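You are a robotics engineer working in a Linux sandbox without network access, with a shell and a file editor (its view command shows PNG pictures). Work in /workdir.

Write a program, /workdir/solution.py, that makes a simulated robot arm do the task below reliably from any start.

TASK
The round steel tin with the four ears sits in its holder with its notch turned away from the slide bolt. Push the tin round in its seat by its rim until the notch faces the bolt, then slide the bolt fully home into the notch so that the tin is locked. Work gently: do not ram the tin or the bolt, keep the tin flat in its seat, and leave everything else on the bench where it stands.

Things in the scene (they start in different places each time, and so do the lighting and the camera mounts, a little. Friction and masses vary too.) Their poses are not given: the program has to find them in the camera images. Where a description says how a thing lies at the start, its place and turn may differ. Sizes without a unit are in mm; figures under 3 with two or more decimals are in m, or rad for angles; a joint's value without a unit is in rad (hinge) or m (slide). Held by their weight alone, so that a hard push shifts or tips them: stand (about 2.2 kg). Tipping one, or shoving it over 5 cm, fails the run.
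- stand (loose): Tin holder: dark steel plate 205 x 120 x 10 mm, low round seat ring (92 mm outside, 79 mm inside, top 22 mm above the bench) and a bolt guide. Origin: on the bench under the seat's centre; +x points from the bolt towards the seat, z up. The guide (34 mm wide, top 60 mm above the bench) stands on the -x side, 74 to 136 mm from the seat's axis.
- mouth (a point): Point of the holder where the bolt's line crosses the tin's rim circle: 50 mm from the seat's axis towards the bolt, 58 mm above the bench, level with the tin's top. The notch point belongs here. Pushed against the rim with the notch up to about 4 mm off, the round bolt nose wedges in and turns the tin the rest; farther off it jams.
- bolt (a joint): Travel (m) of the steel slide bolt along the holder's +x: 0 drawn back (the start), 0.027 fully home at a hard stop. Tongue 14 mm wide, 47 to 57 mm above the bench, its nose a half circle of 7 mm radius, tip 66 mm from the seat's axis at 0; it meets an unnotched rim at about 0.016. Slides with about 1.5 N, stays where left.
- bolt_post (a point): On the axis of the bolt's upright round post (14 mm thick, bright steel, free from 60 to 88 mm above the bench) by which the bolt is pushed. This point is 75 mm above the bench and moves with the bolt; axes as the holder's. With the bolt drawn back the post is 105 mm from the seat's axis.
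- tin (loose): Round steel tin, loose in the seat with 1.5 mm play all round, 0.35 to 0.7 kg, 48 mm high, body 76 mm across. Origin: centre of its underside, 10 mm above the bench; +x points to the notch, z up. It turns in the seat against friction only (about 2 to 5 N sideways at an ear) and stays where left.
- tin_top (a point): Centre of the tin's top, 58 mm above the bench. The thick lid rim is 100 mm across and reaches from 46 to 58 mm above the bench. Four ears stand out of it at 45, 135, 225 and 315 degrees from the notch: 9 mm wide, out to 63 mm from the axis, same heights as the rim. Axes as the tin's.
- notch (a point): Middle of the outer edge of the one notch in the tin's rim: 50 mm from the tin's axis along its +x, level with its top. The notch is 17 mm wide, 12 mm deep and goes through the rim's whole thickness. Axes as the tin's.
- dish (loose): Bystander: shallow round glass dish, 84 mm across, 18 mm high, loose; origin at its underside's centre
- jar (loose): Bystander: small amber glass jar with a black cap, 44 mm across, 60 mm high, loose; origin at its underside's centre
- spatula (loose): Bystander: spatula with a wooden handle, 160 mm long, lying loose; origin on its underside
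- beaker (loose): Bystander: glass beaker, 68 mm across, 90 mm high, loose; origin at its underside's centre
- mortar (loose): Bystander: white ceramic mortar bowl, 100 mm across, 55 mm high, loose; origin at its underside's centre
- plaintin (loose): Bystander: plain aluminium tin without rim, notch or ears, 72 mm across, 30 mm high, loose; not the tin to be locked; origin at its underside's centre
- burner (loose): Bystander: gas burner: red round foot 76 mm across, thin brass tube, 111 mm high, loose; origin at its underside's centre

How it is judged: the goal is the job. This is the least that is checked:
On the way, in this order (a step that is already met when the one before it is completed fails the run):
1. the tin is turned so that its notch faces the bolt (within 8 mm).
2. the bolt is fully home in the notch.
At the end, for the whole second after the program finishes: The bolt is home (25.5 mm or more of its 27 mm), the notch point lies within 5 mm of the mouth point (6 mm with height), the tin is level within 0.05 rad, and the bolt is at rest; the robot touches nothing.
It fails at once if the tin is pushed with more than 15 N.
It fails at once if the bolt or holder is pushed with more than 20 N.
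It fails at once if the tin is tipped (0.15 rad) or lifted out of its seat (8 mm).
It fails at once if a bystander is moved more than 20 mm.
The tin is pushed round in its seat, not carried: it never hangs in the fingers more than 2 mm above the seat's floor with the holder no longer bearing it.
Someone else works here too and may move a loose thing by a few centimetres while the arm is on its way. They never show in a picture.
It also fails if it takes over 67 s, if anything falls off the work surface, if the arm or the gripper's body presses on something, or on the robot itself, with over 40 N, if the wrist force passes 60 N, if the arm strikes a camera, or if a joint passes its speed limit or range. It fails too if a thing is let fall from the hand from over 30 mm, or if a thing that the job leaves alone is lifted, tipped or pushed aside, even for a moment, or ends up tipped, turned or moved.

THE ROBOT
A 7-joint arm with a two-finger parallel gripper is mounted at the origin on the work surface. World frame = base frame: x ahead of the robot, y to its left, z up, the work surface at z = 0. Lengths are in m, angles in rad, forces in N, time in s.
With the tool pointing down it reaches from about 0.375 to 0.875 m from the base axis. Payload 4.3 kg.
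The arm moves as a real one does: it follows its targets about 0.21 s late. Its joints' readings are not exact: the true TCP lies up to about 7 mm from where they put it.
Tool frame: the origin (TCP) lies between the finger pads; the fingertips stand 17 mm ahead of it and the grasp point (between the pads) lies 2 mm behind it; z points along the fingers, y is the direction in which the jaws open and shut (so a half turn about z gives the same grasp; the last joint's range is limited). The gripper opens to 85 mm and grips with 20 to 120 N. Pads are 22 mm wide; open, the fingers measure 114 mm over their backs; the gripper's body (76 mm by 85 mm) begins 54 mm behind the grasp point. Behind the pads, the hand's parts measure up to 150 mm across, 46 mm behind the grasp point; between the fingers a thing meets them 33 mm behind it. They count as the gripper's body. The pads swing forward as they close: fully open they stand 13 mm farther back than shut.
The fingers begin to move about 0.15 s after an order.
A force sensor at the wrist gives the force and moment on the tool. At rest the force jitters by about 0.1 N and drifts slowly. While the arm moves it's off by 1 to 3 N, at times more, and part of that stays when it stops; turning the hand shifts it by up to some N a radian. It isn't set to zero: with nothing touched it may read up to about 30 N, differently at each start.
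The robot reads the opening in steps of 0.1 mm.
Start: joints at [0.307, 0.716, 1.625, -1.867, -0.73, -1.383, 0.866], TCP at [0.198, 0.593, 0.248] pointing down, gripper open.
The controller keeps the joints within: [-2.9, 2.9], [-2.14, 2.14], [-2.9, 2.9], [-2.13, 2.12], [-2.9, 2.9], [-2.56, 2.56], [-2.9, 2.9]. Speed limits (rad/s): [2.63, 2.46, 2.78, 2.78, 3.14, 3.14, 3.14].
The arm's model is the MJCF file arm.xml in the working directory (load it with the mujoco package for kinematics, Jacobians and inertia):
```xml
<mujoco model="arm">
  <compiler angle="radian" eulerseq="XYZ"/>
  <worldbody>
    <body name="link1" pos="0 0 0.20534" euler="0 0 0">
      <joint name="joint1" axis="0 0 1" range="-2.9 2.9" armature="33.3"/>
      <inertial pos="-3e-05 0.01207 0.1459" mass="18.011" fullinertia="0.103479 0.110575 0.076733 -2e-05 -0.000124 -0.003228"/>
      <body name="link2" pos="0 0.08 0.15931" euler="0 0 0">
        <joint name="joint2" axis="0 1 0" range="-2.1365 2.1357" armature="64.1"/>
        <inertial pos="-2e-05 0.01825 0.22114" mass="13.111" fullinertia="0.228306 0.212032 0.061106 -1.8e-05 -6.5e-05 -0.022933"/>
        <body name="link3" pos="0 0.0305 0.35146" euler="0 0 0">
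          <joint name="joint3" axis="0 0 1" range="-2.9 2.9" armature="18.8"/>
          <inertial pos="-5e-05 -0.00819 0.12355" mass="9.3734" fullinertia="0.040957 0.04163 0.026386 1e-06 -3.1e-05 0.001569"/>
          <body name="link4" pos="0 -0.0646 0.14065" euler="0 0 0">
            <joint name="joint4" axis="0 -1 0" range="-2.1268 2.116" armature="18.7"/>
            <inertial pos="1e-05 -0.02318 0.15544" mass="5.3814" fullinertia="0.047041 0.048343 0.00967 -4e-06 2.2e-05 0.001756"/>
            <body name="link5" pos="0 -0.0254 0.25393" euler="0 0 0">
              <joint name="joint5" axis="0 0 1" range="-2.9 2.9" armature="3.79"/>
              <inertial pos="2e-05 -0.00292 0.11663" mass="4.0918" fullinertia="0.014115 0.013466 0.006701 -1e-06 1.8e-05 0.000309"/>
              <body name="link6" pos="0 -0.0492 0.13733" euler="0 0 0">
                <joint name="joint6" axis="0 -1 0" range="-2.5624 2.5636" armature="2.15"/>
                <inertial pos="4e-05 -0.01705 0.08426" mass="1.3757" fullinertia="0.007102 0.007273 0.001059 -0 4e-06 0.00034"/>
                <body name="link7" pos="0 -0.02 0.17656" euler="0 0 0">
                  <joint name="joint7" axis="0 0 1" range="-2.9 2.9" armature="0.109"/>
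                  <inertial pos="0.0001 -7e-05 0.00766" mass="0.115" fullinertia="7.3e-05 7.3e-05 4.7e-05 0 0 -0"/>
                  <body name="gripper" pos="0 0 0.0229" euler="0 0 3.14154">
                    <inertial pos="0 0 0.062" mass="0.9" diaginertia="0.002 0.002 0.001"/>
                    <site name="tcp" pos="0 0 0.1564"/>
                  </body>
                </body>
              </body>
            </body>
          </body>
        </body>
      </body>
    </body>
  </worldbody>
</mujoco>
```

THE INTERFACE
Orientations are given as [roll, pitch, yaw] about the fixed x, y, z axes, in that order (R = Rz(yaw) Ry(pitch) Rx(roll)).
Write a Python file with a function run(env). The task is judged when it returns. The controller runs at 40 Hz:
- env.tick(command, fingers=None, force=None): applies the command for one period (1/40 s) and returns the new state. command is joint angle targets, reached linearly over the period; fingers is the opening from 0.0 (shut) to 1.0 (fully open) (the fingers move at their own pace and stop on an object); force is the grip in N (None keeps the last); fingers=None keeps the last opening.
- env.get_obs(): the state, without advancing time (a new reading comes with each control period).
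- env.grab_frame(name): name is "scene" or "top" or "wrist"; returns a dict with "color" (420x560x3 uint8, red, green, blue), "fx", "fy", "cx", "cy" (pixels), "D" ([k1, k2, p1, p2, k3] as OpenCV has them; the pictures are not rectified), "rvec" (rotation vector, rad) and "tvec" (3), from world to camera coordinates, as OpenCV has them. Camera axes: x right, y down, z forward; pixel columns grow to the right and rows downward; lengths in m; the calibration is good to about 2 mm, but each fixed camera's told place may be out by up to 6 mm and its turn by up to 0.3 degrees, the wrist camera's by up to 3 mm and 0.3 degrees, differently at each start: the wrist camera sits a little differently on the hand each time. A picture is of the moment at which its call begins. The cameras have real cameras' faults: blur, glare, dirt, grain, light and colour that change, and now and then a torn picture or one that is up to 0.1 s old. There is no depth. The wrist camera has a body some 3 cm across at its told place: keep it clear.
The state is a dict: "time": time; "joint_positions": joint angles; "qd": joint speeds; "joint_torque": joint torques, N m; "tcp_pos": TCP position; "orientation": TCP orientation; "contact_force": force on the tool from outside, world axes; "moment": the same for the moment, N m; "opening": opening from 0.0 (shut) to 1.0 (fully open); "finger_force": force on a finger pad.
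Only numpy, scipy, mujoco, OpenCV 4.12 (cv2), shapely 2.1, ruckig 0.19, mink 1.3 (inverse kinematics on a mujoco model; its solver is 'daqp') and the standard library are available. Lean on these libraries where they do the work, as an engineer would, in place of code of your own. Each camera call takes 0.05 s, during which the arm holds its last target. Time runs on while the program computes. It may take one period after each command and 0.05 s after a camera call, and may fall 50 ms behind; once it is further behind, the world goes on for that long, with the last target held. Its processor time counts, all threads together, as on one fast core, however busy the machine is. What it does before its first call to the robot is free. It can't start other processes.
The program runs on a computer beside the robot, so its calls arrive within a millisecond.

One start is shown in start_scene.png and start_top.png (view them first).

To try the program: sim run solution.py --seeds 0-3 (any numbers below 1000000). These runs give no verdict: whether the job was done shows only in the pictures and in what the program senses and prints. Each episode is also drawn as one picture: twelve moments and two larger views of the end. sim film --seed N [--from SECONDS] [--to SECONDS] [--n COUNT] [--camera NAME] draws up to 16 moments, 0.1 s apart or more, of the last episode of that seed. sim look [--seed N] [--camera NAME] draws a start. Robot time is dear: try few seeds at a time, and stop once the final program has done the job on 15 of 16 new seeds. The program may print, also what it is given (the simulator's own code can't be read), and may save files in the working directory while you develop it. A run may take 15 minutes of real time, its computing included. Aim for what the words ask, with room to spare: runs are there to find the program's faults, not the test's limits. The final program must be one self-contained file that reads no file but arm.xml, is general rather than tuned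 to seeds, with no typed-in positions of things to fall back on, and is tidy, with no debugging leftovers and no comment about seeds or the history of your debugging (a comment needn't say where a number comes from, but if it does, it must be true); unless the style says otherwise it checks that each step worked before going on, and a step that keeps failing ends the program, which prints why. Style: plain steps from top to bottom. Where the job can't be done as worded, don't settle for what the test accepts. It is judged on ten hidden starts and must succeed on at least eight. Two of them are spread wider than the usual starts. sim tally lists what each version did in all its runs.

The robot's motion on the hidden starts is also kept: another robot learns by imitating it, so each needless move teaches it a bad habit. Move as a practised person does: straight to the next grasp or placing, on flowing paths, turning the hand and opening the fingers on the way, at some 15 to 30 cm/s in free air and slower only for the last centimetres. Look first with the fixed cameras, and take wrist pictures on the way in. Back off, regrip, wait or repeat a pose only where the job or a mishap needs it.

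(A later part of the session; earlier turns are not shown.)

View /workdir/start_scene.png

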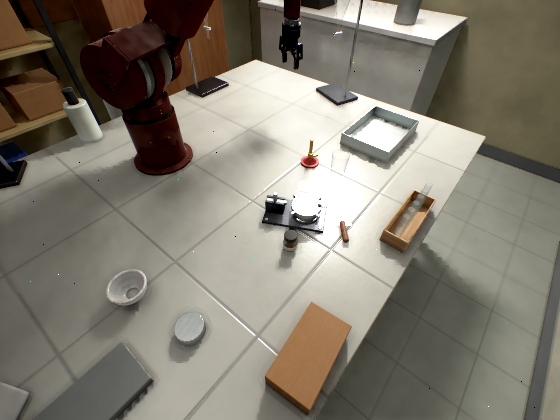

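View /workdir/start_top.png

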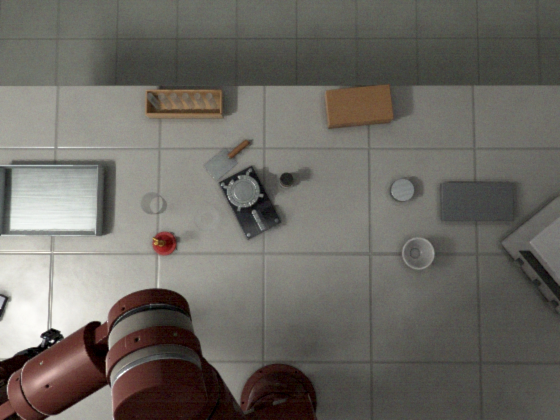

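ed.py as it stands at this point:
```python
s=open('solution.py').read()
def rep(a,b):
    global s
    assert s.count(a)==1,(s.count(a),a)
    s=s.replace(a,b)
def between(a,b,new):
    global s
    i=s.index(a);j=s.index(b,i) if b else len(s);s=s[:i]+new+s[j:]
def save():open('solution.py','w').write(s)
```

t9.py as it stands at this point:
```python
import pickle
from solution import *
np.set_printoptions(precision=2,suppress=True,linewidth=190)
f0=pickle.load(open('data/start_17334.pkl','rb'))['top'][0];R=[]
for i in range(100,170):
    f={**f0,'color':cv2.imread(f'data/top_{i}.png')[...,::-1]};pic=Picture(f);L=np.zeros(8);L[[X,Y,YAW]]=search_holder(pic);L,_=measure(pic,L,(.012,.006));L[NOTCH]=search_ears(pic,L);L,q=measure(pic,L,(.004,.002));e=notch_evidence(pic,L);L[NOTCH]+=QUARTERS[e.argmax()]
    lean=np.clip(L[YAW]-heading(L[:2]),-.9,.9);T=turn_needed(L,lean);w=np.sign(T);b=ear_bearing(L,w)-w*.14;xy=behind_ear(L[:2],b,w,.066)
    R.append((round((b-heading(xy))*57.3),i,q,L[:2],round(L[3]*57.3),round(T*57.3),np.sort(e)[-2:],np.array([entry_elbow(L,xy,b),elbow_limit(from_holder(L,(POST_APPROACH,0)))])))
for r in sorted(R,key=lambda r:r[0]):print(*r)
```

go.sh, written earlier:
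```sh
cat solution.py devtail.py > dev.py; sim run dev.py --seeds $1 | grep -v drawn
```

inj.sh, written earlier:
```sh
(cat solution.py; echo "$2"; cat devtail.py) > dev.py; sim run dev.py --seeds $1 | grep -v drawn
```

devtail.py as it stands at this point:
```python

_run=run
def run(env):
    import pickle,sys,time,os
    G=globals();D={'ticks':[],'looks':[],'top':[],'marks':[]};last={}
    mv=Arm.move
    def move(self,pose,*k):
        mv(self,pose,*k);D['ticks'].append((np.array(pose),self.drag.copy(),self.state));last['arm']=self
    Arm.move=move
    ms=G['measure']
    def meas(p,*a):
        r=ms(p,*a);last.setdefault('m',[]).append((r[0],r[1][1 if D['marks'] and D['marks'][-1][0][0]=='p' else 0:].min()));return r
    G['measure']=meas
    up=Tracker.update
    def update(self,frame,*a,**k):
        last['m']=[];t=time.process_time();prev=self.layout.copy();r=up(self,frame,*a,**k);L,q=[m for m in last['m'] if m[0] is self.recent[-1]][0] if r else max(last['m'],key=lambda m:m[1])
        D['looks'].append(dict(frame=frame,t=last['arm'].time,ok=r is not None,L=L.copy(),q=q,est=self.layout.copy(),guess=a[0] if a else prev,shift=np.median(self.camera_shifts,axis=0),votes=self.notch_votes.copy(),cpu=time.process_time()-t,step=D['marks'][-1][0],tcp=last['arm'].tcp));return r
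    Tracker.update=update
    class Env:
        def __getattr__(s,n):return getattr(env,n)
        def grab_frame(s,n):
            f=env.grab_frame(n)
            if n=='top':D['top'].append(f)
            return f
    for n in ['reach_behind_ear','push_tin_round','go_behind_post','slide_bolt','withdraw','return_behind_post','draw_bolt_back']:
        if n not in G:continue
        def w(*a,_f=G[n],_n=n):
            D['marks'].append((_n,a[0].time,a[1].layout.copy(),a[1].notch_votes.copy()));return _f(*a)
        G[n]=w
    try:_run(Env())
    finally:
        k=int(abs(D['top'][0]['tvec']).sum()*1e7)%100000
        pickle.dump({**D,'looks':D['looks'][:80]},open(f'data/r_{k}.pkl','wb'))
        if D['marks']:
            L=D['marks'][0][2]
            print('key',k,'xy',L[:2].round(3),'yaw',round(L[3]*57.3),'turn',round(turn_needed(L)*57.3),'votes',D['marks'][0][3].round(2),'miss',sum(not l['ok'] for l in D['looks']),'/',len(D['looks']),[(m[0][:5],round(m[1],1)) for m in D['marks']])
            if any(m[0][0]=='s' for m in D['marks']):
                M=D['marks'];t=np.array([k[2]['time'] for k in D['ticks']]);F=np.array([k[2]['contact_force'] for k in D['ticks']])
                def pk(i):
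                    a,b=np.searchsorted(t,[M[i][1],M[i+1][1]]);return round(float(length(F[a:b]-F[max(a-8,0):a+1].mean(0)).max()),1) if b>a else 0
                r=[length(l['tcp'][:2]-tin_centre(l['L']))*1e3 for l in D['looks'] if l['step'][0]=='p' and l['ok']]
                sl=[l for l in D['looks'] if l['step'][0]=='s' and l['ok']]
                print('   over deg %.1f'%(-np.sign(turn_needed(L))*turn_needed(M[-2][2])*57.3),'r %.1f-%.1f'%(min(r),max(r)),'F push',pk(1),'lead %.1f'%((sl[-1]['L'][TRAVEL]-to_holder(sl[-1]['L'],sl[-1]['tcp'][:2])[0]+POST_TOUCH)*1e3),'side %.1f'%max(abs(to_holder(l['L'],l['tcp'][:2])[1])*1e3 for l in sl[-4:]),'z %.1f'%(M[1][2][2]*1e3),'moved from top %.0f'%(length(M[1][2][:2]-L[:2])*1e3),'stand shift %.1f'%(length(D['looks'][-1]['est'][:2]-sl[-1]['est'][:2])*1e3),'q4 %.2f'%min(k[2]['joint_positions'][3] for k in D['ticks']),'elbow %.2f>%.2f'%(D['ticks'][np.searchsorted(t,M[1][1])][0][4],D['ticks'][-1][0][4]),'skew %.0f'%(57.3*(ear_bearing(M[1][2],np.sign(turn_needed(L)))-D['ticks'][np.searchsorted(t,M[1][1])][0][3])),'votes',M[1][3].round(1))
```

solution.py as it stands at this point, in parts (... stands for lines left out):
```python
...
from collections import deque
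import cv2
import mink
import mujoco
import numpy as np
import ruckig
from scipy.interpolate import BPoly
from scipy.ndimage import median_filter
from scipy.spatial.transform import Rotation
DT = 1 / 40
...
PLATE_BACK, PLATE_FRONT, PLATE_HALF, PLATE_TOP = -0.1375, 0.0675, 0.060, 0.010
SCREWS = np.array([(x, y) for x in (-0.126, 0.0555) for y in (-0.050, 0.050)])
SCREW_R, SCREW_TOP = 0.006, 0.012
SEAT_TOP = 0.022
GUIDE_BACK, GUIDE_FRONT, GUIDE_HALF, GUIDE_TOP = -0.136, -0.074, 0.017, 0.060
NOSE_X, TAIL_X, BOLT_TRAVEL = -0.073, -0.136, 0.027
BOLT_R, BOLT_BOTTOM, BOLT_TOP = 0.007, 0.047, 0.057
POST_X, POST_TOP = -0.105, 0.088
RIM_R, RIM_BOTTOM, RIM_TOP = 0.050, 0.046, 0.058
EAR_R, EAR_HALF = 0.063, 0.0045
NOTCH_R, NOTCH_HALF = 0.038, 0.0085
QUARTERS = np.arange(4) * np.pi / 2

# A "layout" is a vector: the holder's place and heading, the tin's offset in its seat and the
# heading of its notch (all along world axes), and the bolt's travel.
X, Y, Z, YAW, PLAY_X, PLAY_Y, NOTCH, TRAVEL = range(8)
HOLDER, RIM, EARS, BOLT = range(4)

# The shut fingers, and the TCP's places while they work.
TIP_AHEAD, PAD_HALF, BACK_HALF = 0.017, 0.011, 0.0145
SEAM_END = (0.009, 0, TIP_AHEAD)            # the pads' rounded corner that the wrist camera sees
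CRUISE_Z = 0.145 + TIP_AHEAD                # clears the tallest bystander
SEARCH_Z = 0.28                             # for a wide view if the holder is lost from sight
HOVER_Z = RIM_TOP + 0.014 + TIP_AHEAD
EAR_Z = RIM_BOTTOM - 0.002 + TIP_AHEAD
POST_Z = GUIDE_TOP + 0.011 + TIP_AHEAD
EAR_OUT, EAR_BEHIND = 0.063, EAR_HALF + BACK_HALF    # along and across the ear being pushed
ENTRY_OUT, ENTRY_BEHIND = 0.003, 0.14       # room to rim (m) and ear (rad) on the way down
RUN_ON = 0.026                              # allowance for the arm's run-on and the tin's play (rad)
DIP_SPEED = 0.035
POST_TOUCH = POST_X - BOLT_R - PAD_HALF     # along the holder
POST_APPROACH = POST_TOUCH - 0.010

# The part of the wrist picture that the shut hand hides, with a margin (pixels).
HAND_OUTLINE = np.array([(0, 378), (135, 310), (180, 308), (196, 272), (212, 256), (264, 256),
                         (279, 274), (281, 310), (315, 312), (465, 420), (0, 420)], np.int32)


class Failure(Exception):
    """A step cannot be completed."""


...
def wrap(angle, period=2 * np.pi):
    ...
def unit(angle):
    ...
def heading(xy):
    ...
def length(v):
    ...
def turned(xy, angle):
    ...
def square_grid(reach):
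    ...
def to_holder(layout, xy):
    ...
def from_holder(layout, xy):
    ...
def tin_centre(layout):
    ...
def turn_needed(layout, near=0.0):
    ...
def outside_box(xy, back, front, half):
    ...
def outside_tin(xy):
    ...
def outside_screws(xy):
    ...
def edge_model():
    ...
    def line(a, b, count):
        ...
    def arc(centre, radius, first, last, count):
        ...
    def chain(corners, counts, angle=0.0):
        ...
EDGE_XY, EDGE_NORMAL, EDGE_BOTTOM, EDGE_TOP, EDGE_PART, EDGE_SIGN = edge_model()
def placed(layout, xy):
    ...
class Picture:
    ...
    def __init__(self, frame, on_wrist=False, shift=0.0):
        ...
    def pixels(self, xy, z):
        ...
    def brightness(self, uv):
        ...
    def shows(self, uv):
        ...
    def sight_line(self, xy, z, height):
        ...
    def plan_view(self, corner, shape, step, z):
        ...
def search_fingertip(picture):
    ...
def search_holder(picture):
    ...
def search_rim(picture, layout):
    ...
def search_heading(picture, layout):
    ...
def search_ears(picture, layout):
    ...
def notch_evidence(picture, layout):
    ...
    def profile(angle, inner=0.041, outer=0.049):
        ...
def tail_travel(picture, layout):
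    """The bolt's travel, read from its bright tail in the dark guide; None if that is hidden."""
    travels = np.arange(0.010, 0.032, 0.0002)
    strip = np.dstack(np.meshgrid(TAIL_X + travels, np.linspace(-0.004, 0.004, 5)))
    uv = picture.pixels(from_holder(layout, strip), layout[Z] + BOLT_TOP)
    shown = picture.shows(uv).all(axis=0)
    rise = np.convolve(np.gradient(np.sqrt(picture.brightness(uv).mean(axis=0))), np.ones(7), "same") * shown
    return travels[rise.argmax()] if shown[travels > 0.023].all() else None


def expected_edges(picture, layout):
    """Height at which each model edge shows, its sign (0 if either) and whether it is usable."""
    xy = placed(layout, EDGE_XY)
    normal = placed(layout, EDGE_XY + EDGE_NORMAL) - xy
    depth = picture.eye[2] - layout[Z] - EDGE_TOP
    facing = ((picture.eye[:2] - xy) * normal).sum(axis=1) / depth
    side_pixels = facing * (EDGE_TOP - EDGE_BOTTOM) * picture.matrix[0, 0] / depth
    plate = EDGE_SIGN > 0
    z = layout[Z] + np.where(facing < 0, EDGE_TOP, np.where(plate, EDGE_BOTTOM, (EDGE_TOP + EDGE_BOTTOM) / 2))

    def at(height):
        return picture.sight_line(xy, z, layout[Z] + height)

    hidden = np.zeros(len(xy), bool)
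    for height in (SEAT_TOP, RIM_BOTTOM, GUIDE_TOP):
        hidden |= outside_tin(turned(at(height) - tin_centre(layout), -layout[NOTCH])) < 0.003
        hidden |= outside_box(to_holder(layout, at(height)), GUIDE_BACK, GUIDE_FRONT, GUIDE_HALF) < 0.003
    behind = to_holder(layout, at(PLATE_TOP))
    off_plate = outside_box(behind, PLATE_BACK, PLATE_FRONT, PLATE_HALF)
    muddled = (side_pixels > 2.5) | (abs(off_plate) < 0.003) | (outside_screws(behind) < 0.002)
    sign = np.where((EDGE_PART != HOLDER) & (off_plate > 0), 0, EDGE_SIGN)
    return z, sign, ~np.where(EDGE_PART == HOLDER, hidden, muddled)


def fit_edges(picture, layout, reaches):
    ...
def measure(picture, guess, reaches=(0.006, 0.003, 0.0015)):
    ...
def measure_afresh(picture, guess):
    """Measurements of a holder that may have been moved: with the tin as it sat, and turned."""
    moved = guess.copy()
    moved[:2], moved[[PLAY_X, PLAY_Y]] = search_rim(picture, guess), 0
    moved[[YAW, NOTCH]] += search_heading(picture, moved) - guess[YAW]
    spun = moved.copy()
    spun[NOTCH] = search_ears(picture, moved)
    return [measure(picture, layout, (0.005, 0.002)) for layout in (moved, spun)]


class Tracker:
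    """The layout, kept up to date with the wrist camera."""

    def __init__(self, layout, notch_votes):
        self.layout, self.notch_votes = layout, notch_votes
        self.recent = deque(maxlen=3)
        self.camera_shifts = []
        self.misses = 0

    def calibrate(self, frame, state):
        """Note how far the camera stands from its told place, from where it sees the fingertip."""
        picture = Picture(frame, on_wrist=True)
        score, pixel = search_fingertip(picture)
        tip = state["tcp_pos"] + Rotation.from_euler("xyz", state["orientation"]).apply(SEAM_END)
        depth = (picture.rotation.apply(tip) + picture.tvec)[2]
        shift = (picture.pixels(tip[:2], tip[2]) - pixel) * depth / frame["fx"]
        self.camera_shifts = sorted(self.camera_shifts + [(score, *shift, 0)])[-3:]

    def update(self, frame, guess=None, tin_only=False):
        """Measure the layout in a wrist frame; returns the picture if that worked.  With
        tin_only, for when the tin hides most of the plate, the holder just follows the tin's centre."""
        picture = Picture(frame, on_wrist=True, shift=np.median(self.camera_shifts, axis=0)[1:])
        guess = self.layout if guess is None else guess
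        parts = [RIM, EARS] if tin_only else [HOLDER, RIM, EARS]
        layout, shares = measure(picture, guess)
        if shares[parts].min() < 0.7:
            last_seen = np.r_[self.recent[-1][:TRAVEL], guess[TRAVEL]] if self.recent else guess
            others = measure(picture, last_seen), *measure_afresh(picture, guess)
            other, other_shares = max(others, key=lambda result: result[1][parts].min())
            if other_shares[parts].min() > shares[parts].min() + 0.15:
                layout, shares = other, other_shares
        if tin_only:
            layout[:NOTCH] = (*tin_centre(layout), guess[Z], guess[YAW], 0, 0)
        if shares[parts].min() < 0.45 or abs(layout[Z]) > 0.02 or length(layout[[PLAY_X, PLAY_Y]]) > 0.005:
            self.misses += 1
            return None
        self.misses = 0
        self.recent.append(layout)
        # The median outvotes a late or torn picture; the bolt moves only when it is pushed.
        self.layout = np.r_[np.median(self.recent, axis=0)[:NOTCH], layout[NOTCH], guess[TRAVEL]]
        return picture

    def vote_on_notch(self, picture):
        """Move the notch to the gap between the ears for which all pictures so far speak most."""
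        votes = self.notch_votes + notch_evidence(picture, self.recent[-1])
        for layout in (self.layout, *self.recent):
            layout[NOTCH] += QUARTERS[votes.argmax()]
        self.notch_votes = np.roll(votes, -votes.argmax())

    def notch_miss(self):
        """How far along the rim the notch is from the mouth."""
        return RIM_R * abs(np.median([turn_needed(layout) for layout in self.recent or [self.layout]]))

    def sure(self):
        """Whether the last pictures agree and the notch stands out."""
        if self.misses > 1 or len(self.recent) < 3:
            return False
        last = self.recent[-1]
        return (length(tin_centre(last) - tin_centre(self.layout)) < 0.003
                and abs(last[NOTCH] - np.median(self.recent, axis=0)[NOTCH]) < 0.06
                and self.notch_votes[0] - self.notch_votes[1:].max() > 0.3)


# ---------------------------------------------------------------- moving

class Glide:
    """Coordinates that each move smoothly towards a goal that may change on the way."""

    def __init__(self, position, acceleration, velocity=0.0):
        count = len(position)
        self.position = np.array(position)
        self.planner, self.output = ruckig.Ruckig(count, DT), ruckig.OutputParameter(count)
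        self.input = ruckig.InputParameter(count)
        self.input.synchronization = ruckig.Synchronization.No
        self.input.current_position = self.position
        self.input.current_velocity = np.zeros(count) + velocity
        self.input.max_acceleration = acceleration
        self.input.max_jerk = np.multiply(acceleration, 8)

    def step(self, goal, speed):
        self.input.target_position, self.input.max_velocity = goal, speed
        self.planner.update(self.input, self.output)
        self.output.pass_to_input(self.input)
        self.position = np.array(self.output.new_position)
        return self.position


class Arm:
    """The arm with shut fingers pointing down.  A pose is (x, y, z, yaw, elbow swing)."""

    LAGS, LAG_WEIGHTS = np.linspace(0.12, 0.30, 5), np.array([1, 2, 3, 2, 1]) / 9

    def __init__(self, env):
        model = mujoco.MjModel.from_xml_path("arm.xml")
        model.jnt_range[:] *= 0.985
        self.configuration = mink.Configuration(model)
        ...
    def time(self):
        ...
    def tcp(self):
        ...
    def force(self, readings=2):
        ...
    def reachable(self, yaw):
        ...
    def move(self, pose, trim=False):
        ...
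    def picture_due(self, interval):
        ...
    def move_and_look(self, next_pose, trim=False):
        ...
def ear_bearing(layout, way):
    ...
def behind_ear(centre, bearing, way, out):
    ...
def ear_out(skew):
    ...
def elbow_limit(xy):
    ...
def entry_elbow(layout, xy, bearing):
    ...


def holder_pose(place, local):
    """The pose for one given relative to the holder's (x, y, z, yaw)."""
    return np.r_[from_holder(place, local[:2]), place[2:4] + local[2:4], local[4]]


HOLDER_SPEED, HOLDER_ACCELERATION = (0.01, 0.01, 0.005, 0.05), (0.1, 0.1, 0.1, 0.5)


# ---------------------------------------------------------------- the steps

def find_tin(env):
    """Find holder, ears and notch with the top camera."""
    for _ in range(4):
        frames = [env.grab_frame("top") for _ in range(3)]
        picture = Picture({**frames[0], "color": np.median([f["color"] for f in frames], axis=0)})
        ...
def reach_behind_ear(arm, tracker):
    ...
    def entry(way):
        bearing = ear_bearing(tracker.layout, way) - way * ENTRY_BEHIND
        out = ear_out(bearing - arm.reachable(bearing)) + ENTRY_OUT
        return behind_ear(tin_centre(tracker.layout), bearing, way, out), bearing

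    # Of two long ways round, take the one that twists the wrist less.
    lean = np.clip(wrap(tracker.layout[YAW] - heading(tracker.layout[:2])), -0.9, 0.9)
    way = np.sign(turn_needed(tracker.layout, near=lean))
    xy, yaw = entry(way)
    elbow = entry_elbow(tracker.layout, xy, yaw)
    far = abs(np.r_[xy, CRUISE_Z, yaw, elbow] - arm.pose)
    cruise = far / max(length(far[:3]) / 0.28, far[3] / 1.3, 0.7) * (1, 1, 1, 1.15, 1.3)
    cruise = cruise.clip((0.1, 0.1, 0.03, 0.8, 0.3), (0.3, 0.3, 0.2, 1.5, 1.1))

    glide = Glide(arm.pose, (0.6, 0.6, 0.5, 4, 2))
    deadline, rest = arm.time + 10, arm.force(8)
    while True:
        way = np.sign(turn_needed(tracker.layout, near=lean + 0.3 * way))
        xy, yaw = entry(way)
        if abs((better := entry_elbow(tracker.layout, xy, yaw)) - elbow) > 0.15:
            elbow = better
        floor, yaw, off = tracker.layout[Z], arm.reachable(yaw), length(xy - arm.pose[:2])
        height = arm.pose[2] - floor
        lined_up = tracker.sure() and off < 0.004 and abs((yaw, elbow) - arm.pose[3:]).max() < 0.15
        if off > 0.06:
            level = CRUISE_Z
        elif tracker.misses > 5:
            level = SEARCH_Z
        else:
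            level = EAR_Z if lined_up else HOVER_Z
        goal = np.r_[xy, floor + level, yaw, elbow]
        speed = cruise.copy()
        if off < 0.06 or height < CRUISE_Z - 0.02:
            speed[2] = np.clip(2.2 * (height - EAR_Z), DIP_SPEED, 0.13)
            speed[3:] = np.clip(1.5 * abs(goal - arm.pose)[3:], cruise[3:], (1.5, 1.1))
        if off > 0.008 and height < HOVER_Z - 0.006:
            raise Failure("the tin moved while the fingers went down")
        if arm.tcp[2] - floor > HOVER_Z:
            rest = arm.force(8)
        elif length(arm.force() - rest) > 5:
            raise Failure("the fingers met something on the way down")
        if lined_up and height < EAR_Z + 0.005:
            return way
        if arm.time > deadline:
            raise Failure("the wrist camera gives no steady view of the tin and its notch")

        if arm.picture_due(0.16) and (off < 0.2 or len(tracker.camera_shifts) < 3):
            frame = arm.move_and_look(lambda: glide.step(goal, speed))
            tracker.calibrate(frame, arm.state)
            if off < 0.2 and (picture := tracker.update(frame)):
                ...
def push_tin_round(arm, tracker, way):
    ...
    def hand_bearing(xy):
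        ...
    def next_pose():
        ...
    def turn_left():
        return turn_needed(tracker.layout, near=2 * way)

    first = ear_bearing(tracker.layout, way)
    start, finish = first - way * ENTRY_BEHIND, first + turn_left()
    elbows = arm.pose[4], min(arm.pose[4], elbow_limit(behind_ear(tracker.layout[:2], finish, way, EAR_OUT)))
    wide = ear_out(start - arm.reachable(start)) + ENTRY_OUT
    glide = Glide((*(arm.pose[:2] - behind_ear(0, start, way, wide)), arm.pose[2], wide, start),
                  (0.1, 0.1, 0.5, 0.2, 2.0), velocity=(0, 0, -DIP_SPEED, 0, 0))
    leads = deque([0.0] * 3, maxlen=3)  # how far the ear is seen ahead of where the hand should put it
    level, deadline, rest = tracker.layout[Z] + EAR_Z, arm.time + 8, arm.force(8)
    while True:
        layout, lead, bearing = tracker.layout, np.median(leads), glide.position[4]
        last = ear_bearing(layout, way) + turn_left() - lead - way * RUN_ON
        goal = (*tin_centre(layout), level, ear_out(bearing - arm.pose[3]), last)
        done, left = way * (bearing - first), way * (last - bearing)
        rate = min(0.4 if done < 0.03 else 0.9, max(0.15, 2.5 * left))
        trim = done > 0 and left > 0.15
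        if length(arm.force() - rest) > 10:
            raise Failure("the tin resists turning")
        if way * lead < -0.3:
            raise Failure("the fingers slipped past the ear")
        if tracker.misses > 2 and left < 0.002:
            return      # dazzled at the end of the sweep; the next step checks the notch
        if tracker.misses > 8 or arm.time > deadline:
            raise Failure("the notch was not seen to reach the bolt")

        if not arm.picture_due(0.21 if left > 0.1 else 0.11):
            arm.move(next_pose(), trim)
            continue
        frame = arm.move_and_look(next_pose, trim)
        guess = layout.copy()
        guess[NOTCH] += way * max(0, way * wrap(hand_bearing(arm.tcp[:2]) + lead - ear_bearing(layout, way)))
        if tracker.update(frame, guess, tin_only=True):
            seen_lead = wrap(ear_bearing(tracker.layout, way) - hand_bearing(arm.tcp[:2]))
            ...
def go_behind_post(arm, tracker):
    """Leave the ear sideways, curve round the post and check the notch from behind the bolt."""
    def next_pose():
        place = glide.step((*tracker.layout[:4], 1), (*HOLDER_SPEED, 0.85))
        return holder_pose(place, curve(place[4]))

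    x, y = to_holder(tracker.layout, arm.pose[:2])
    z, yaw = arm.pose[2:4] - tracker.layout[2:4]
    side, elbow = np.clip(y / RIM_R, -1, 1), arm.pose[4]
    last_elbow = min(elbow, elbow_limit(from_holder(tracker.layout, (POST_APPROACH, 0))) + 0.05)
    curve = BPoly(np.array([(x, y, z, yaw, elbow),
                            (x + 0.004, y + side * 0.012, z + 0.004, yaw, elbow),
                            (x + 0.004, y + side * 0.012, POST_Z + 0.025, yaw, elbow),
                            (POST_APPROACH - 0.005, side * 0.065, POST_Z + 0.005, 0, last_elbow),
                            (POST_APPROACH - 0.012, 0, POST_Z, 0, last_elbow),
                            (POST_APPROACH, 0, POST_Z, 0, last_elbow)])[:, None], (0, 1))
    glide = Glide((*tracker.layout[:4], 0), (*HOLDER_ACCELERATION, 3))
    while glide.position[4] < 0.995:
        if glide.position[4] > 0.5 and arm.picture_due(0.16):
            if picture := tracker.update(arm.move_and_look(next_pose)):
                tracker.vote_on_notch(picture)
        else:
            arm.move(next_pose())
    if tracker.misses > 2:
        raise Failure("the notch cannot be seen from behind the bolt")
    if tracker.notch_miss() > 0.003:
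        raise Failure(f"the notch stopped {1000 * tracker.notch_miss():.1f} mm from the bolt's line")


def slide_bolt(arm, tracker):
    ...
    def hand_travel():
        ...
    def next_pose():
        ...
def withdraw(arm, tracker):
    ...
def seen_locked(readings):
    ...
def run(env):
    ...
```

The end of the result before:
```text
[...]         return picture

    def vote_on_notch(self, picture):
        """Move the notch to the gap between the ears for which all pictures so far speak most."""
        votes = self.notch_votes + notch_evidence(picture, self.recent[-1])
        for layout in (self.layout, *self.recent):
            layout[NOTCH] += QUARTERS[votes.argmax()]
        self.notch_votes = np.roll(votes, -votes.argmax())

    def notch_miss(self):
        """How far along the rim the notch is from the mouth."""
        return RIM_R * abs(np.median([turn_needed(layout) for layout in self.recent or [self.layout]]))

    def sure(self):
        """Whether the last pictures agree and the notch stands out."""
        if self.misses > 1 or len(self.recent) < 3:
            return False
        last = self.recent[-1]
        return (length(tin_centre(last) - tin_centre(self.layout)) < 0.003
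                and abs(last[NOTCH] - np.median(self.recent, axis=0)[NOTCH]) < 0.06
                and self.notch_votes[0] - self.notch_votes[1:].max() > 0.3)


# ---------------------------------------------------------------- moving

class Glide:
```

```bash
cd /workdir; python - <<'E'
from ed import *
rep("if shown[travels > 0.023].all() else None","if shown[travels > 0.023].all() and rise.max() > 0.4 else None")
rep("None if that is hidden.","None if that does not show.")
rep('''mm from the bolt's line")
''','''mm from the bolt's line")
    print(f"The notch faces the bolt, {1000 * tracker.notch_miss():.1f} mm from its line.")
''')
rep("    LAGS, LAG_WEIGHTS =","    # The arm follows a weighted mean of the targets sent this long ago.\n    LAGS, LAG_WEIGHTS =")
rep("HOLDER_SPEED, HOLDER_ACCELERATION = (0.01, 0.01, 0.005, 0.05), (0.1, 0.1, 0.1, 0.5)\n\n\n","")
rep("POST_APPROACH = POST_TOUCH - 0.010\n","POST_APPROACH = POST_TOUCH - 0.010\n\n# How fast a path near the bolt follows new sightings of the holder's (x, y, z, yaw).\nHOLDER_SPEED, HOLDER_ACCELERATION = (0.01, 0.01, 0.005, 0.05), (0.1, 0.1, 0.1, 0.5)\n")
rep("HOLDER, RIM, EARS, BOLT = range(4)","HOLDER, RIM, EARS, BOLT = range(4)          # the parts of the edge model")
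save()
E
sim run solution.py --seeds 1000-1007 | grep -v drawn
```

```text
seed 1000: ran (14.55 s)
  peaks (forces smoothed over 0.04 s; joint_speed as a share of its limit): {'wrist_N': 6.38, 'joint_speed': 0.44}
  printed:
    The notch faces the bolt, 0.9 mm from its line.
    The bolt was felt to stop and is seen at 26.1 mm.
    The tin is locked.
seed 1001: ran (14.32 s)
  peaks (forces smoothed over 0.04 s; joint_speed as a share of its limit): {'wrist_N': 5.57, 'joint_speed': 0.56}
  printed:
    The notch faces the bolt, 0.2 mm from its line.
    The bolt was felt to stop and is seen at 26.9 mm.
    The tin is locked.
seed 1002: ran (13.8 s)
  peaks (forces smoothed over 0.04 s; joint_speed as a share of its limit): {'wrist_N': 6.03, 'joint_speed': 0.58}
  printed:
    The notch faces the bolt, 0.1 mm from its line.
    The bolt was felt to stop and is seen at 26.7 mm.
    The tin is locked.
seed 1003: ran (16.42 s)
  peaks (forces smoothed over 0.04 s; joint_speed as a share of its limit): {'wrist_N': 6.86, 'joint_speed': 0.55}
  printed:
    The notch faces the bolt, 1.7 mm from its line.
    The bolt was felt to stop and is seen at 26.6 mm.
    The tin is locked.
seed 1004: ran (17.17 s)
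  peaks (forces smoothed over 0.04 s; joint_speed as a share of its limit): {'wrist_N': 8.96, 'joint_speed': 0.53}
  printed:
    The notch faces the bolt, 0.7 mm from its line.
    The bolt was felt to stop and is seen at 27.0 mm.
    The tin is locked.
seed 1005: ran (35.18 s)
  peaks (forces smoothed over 0.04 s; joint_speed as a share of its limit): {'wrist_N': 8.17, 'joint_speed': 0.52}
  printed:
    Attempt 1 failed: the wrist camera gives no steady view of the tin and its notch.
    Attempt 2 failed: the wrist camera gives no steady view of the tin and its notch.
    The notch faces the bolt, 1.5 mm from its line.
    The bolt was felt to stop and is seen at 26.7 mm.
    The tin is locked.
seed 1006: ran (14.72 s, 0.05 s of it while the program computed)
  peaks (forces smoothed over 0.04 s; joint_speed as a share of its limit): {'wrist_N': 6.08, 'joint_speed': 0.56}
  printed:
    The notch faces the bolt, 0.1 mm from its line.
    The bolt was felt to stop and is seen at 26.6 mm.
    The tin is locked.
seed 1007: ran (13.6 s)
  peaks (forces smoothed over 0.04 s; joint_speed as a share of its limit): {'wrist_N': 7.49, 'joint_speed': 0.57}
  printed:
    The notch faces the bolt, 0.3 mm from its line.
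    The bolt was felt to stop and is seen at 26.1 mm.
    The tin is locked.
8 run
```

```bash
cd /workdir; sh go.sh 1005; k=$(ls -t data/r_* | head -1 | tr -dc 0-9); python show.py $k "[1,3,4,5,6,8,10,13,16,20,26,32]" 2>&1| sed -n '1,40p'
```

View /workdir/m0.png

```text
seed 1005: ran (24.05 s)
  peaks (forces smoothed over 0.04 s; joint_speed as a share of its limit): {'wrist_N': 8.97, 'joint_speed': 0.52}
  printed:
    Attempt 1 failed: the wrist camera gives no steady view of the tin and its notch.
    The notch faces the bolt, 1.6 mm from its line.
    The bolt was felt to stop and is seen at 26.5 mm.
    The tin is locked.
    key 92995 xy [0.532 0.054] yaw 10 turn -179 votes [ 1.2   0.   -0.51 -0.51] miss 19 / 81 [('reach', 0.0), ('withd', 10.0), ('reach', 11.1), ('push_', 12.4), ('go_be', 17.4), ('slide', 18.9), ('withd', 21.8)]
       over deg 1.7 r 64.7-71.7 F push 1.6 lead 0.9 side 0.8 z 2.2 moved from top 6 stand shift 0.3 q4 -2.00 elbow -0.90>-0.90 skew 426 votes [ 3.1 -0.9 -3.4 -1.1]
1 run
top [532.2  54.4   0.    9.5   0.5   0.8   8.9   0. ] shift [897.1  -0.2   0.9   0. ]
3.15 reach 1 q0.68 [541.7  51.8   1.4   9.6   0.3   1.1   8.6   0.7] turn -177.9 cpu 40 tcp [-54.5 153.9] r 162.4 [ 1.2  0.  -0.5 -0.5]
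3.35 reach 1 q0.84 [541.1  51.8   2.    9.6   1.3   0.5   8.9   0.4] turn -179.1 cpu 7 tcp [-39.9 119.9] r 126.5 [ 1.2 -0.2 -0.7 -0.5]
3.55 reach 1 q0.86 [540.8  51.6   2.    9.5   0.9   0.7   8.7   0. ] turn -178.6 cpu 12 tcp [-25.   89.2] r 92.4 [ 1.2 -0.3 -0.9 -0.5]
3.75 reach 1 q0.84 [540.2  51.1   1.7   9.4   0.7   0.7   8.2   0.2] turn -178.1 cpu 12 tcp [-9.  56.5] r 56.8 [ 1.2 -0.5 -1.  -0.5]
3.95 reach 1 q0.84 [539.6  51.3   2.    9.5  -0.2   1.7   8.5  -0.1] turn -177.0 cpu 12 tcp [ 6.5 24.1] r 23.3 [ 1.2 -0.7 -1.1 -0.5]
4.15 reach 1 q0.82 [539.1  51.5   2.    9.6   0.1   1.4   8.6  -0.3] turn -177.4 cpu 8 tcp [22.  -8.5] r 23.8 [ 1.2 -0.9 -1.3 -0.5]
4.35 reach 1 q0.81 [538.   51.4   1.6   9.7   0.7   1.3   8.8  -0. ] turn -177.8 cpu 12 tcp [ 31.6 -40.7] r 51.9 [ 1.6 -0.9 -1.4 -0.5]
4.55 reach 1 q0.77 [537.8  51.9   1.7   9.8   0.6   0.9   8.8  -0.4] turn -178.1 cpu 12 tcp [ 30.1 -61. ] r 68.3 [ 2.  -0.9 -1.6 -0.5]
4.75 reach 1 q0.51 [538.3  52.7   2.5   9.7  -0.    0.3   8.8  -0.3] turn -178.8 cpu 32 tcp [ 27.3 -66.3] r 71.9 [ 2.4 -0.9 -1.8 -0.7]
4.95 reach 1 q0.49 [538.3  54.3   2.5  12.5   0.2  -1.1   8.7   0. ] turn -177.5 cpu 36 tcp [ 22.1 -69.1] r 71.5 [ 2.4 -0.9 -1.9 -0.8]
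5.15 reach 0 q0.37 [538.4  54.3   2.3  12.6   0.2  -1.1   8.7   1.3] turn -177.4 cpu 32 tcp [ 22.6 -69.9] r 72.4 [ 2.4 -0.9 -2.1 -0.8]
5.35 reach 0 q0.37 [538.3  54.5   2.2  12.9   0.2  -1.1   8.7   0.9] turn -177.1 cpu 36 tcp [ 22.  -70.3] r 72.6 [ 2.4 -0.9 -2.1 -0.8]
5.55 reach 0 q0.31 [538.5  53.9   2.1  12.7   0.1  -0.5   8.7   0.6] turn -176.6 cpu 44 tcp [ 22.2 -69.6] r 72.6 [ 2.4 -0.9 -2.1 -0.8]
5.75 reach 0 q0.29 [538.5  54.    1.9  12.6   0.1  -0.5   8.7   0.3] turn -176.6 cpu 36 tcp [ 21.5 -69.8] r 72.6 [ 2.4 -0.9 -2.1 -0.8]
5.95 reach 0 q0.37 [538.5  53.9   2.2  12.9   0.1  -0.5   8.7   0.8] turn -176.4 cpu 44 tcp [ 21.7 -70.5] r 73.3 [ 2.4 -0.9 -2.1 -0.8]
6.15 reach 0 q0.37 [538.3  54.5   2.2  13.    0.2  -1.1   8.7   0.8] turn -176.9 cpu 36 tcp [ 21.  -71.6] r 73.6 [ 2.4 -0.9 -2.1 -0.8]
6.35 reach 0 q0.43 [538.3  54.4   2.2  12.7   0.2  -1.1   8.8   1.4] turn -177.5 cpu 40 tcp [ 20.3 -71.7] r 73.4 [ 2.4 -0.9 -2.1 -0.8]
6.55 reach 1 q0.63 [538.6  52.8   2.2  10.   -0.1   0.4   8.7  -0.3] turn -178.3 cpu 36 tcp [ 23.  -69.5] r 73.6 [ 2.4 -0.9 -2.1 -0.8]
6.75 reach 1 q0.51 [538.6  52.7   2.5   9.3  -0.2   0.4   8.8  -0.6] turn -179.0 cpu 40 tcp [ 25.7 -68. ] r 73.1 [ 2.4 -0.9 -2.3 -0.8]
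6.95 reach 1 q0.46 [538.3  52.6   2.4   9.5   0.1   0.4   8.8  -0.7] turn -178.9 cpu 36 tcp [ 26.8 -67. ] r 72.4 [ 2.4 -0.9 -2.4 -0.8]
7.15 reach 1 q0.49 [537.9  52.6   2.3   9.5   0.4   0.3   8.8  -0.3] turn -179.0 cpu 32 tcp [ 27.2 -67. ] r 72.4 [ 2.7 -0.9 -2.6 -0.9]
7.35 reach 1 q0.51 [538.6  52.7   2.4   9.4  -0.1   0.3   8.8  -0.5] turn -179.1 cpu 36 tcp [ 29.9 -64.7] r 71.6 [ 3.1 -0.9 -2.8 -1.1]
7.55 reach 0 q0.40 [538.3  54.4   2.3  12.7   0.2  -1.1   8.7   1.2] turn -177.3 cpu 40 tcp [ 21.7 -68.2] r 70.6 [ 3.1 -0.9 -2.9 -1.1]
7.75 reach 0 q0.34 [538.4  54.5   2.3  12.8   0.2  -1.1   8.7   1.3] turn -177.2 cpu 40 tcp [ 21.7 -69.8] r 72.0 [ 3.1 -0.9 -2.9 -1.1]
7.95 reach 0 q0.40 [538.4  54.4   2.   13.    0.2  -1.1   8.7   0.1] turn -177.0 cpu 36 tcp [ 22.5 -70.1] r 72.6 [ 3.1 -0.9 -2.9 -1.1]
8.15 reach 0 q0.37 [538.5  54.3   2.1  13.    0.2  -0.8   8.7   1.2] turn -176.6 cpu 42 tcp [ 20.9 -70.3] r 72.5 [ 3.1 -0.9 -2.9 -1.1]
8.35 reach 0 q0.34 [538.4  54.2   2.2  12.8   0.2  -0.8   8.8   0.6] turn -177.0 cpu 32 tcp [ 21.7 -71. ] r 73.5 [ 3.1 -0.9 -2.9 -1.1]
8.55 reach 0 q0.43 [538.4  54.3   2.2  12.8   0.2  -1.    8.6   0.7] turn -177.0 cpu 40 tcp [ 20.8 -71.3] r 73.4 [ 3.1 -0.9 -2.9 -1.1]
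8.75 reach 1 q0.51 [538.5  53.5   2.2  10.4   0.1  -0.3   8.8  -0.3] turn -178.7 cpu 40 tcp [ 22.9 -69.9] r 73.3 [ 3.1 -0.9 -2.9 -1.1]
8.95 reach 1 q0.54 [538.5  53.5   2.1  10.8   0.1  -0.3   8.8  -0.2] turn -178.3 cpu 36 tcp [ 22.9 -70.1] r 73.5 [ 3.1 -0.9 -3.1 -1.1]
9.15 reach 0 q0.51 [538.5  52.9   2.2   9.8  -0.    0.2   8.7  -0.6] turn -178.7 cpu 40 tcp [ 25.1 -68.6] r 73.3 [ 3.1 -0.9 -3.2 -1.1]
9.35 reach 1 q0.49 [538.5  52.7   2.4   9.4  -0.1   0.3   8.8  -0.5] turn -179.1 cpu 40 tcp [ 27.1 -67. ] r 72.6 [ 3.1 -0.9 -3.2 -1.1]
9.55 reach 0 q0.40 [538.5  53.5   2.4  10.3   0.1  -0.3   8.7  -0.2] turn -178.8 cpu 36 tcp [ 27.  -66.2] r 71.2 [ 3.1 -0.9 -3.4 -1.1]
9.75 reach 0 q0.34 [538.4  54.5   2.2  12.9   0.2  -1.1   8.7   1.2] turn -177.1 cpu 43 tcp [ 23.  -68.8] r 71.5 [ 3.1 -0.9 -3.4 -1.1]
9.95 reach 0 q0.34 [538.3  54.5   2.1  12.9   0.2  -1.1   8.8   0.9] turn -177.2 cpu 35 tcp [ 22.7 -68.5] r 71.1 [ 3.1 -0.9 -3.4 -1.1]
10.60 withd 0 q0.31 [538.5  53.3   2.2  13.    0.1   0.    8.7   0. ] turn -175.7 cpu 36 tcp [ 35.3 -78.5] r 86.0 
10.75 withd 1 q0.77 [537.3  52.4   2.    9.5   1.    0.8   8.9   0. ] turn -178.8 cpu 8 tcp [ 47.8 -76.7] r 90.2 
10.90 withd 1 q0.82 [537.3  52.1   1.8   9.5   1.1   0.8   8.8   0. ] turn -178.6 cpu 12 tcp [ 49.9 -76.2] r 91.0 
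11.05 withd 1 q0.71 [537.4  51.9   2.    9.5   1.1   0.9   8.7   0. ] turn -178.4 cpu 11 tcp [ 51.2 -76.1] r 91.7
```

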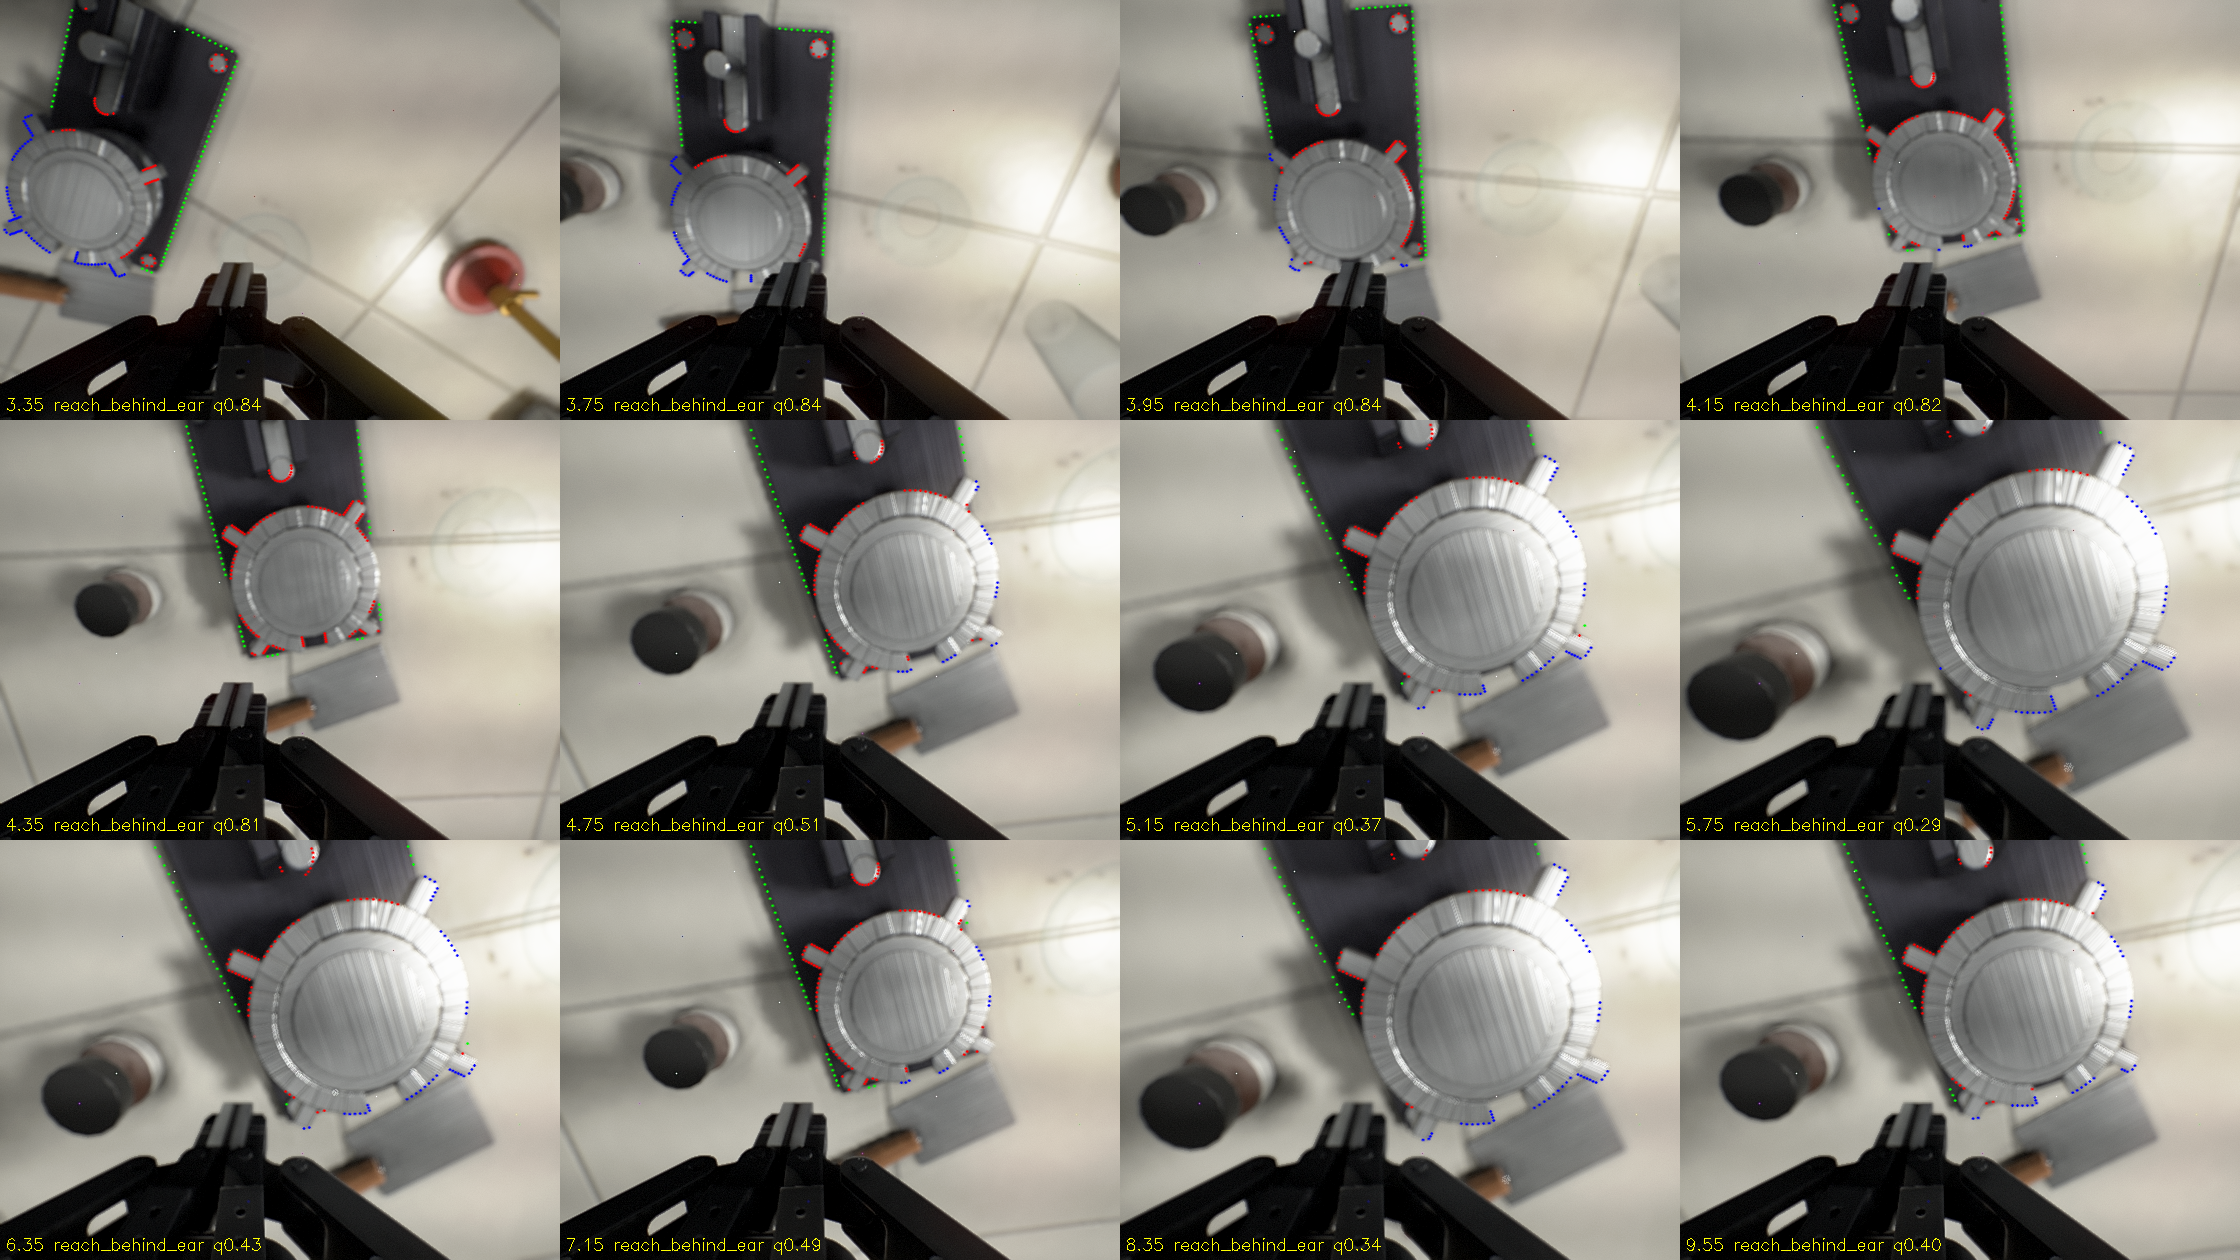

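```bash
cd /workdir; python - <<'E'
from ed import *
rep('''    plate = EDGE_SIGN > 0
    z = layout[Z] + np.where(facing < 0, EDGE_TOP, np.where(plate, EDGE_BOTTOM, (EDGE_TOP + EDGE_BOTTOM) / 2))''','''    sharp = side_pixels < 2.5       # a side face that shows may be dark or may mirror the bench
    z = layout[Z] + np.where(facing < 0, EDGE_TOP, (EDGE_TOP + EDGE_BOTTOM) / 2)''')
rep("muddled = (side_pixels > 2.5) | ","muddled = ")
rep("return z, sign, ~np.where","return z, sign, sharp & ~np.where")
between("    def update(self","            self.misses += 1",'''    def update(self, frame, guess=None, holder_share=0.45):
        """Measure the layout in a wrist frame; returns the picture if the tin was found.  If less
        than `holder_share` of the holder's edges is found, the holder just follows the tin's centre."""
        def tin_share(measurement):
            return measurement[1][[RIM, EARS]].min()

        picture = Picture(frame, on_wrist=True, shift=np.median(self.camera_shifts, axis=0)[1:])
        guess = self.layout if guess is None else guess
        best = measure(picture, guess)
        if tin_share(best) < 0.7:
            last_seen = np.r_[self.recent[-1][:TRAVEL], guess[TRAVEL]] if self.recent else guess
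            other = max(measure(picture, last_seen), *measure_afresh(picture, guess), key=tin_share)
            if tin_share(other) > tin_share(best) + 0.15:
                best = other
        layout, shares = best
        moved = length(tin_centre(layout) - tin_centre(guess)) > 0.01
        if shares[HOLDER] < (0.45 if moved else holder_share):
            layout[:NOTCH] = (*tin_centre(layout), layout[Z], guess[YAW], 0, 0)
        if tin_share(best) < 0.5 or abs(layout[Z]) > 0.015 or length(layout[[PLAY_X, PLAY_Y]]) > 0.005:
''')
rep("if off < 0.2 and (picture := tracker.update(frame)):","if off < 0.2 and (picture := tracker.update(frame, holder_share=0.75)):")
rep("        if tracker.update(frame, guess, tin_only=True):\n","        if tracker.update(frame, guess, holder_share=np.inf):       # the tin hides most of the plate\n")
save()
d=open('devtail.py').read()
d=d.replace("r[1][1 if D['marks'] and D['marks'][-1][0][0]=='p' else 0:]","r[1][1:]")
d=d.replace("'elbow %.2f>","'yawerr %.1f'%((M[1][2][3]-M[-2][2][3])*57.3),'elbow %.2f>")
open('devtail.py','w').write(d)
E
OMP_NUM_THREADS=1 python t9.py | tr -d '[]' | awk '{if($3<.9||$4<.9||$5<.75)print}END{print NR}'; sh go.sh 1005; sh go.sh 0; sh go.sh 26;  sh inj.sh 40 '
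_ft=find_tin
def find_tin(env):
    t=_ft(env);t.layout+=[.035,.035,0,.25,0,0,.25,0];return t'
```

```text
70
seed 1005: ran (17.15 s)
  peaks (forces smoothed over 0.04 s; joint_speed as a share of its limit): {'wrist_N': 9.03, 'joint_speed': 0.52}
  printed:
    The notch faces the bolt, 1.3 mm from its line.
    The bolt was felt to stop and is seen at 26.6 mm.
    The tin is locked.
    key 92995 xy [0.532 0.054] yaw 10 turn -179 votes [ 1.2   0.   -0.51 -0.51] miss 0 / 48 [('reach', 0.0), ('push_', 5.4), ('go_be', 10.5), ('slide', 12.1), ('withd', 14.9)]
       over deg 1.3 r 64.7-72.4 F push 2.2 lead 1.0 side 0.8 z 2.2 moved from top 6 stand shift 0.2 q4 -2.00 yawerr 0.0 elbow -0.90>-0.90 skew 426 votes [ 2.4 -0.9 -2.4 -0.8]
1 run
seed 0: ran (15.25 s)
  peaks (forces smoothed over 0.04 s; joint_speed as a share of its limit): {'wrist_N': 7.33, 'joint_speed': 0.44}
  printed:
    The notch faces the bolt, 0.2 mm from its line.
    The bolt was felt to stop and is seen at 26.4 mm.
    The tin is locked.
    key 76148 xy [ 0.566 -0.03 ] yaw -33 turn 117 votes [ 1.2   0.   -0.51 -0.51] miss 1 / 43 [('reach', 0.0), ('push_', 5.2), ('go_be', 9.1), ('slide', 10.6), ('withd', 13.0)]
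       over deg 0.1 r 65.1-69.8 F push 3.3 lead -0.0 side 0.6 z 0.6 moved from top 12 stand shift 0.2 q4 -2.02 yawerr 0.4 elbow -0.90>-0.90 skew 1 votes [ 4.8 -1.4 -2.  -1.2]
1 run
seed 26: ran (14.77 s)
  peaks (forces smoothed over 0.04 s; joint_speed as a share of its limit): {'wrist_N': 6.4, 'joint_speed': 0.6}
  printed:
    The notch faces the bolt, 0.4 mm from its line.
    The bolt was felt to stop and is seen at 27.7 mm.
    The tin is locked.
    key 7969 xy [ 0.492 -0.166] yaw 14 turn -88 votes [ 1.2  -0.42 -0.51 -0.51] miss 1 / 40 [('reach', 0.0), ('push_', 4.7), ('go_be', 8.0), ('slide', 9.5), ('withd', 12.5)]
       over deg -0.4 r 65.4-69.9 F push 1.7 lead 0.2 side 0.6 z -0.8 moved from top 12 stand shift 0.2 q4 -2.09 yawerr -0.3 elbow 0.12>-0.31 skew 0 votes [ 1.2 -1.6 -1.5 -2. ]
1 run
seed 40: ran (14.47 s)
  peaks (forces smoothed over 0.04 s; joint_speed as a share of its limit): {'wrist_N': 5.65, 'joint_speed': 0.58}
  printed:
    The notch faces the bolt, 0.9 mm from its line.
    The bolt was felt to stop and is seen at 26.5 mm.
    The tin is locked.
    key 90324 xy [0.562 0.035] yaw -16 turn -135 votes [ 1.2  -0.41 -0.51 -0.51] miss 2 / 44 [('reach', 0.0), ('push_', 4.3), ('go_be', 8.4), ('slide', 10.0), ('withd', 12.2)]
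       over deg 0.9 r 66.1-70.4 F push 1.6 lead -1.8 side 0.7 z -2.5 moved from top 46 stand shift 0.2 q4 -2.05 yawerr -0.5 elbow -0.25>-0.29 skew 3 votes [ 4.4 -1.8 -1.9 -0.9]
1 run
```

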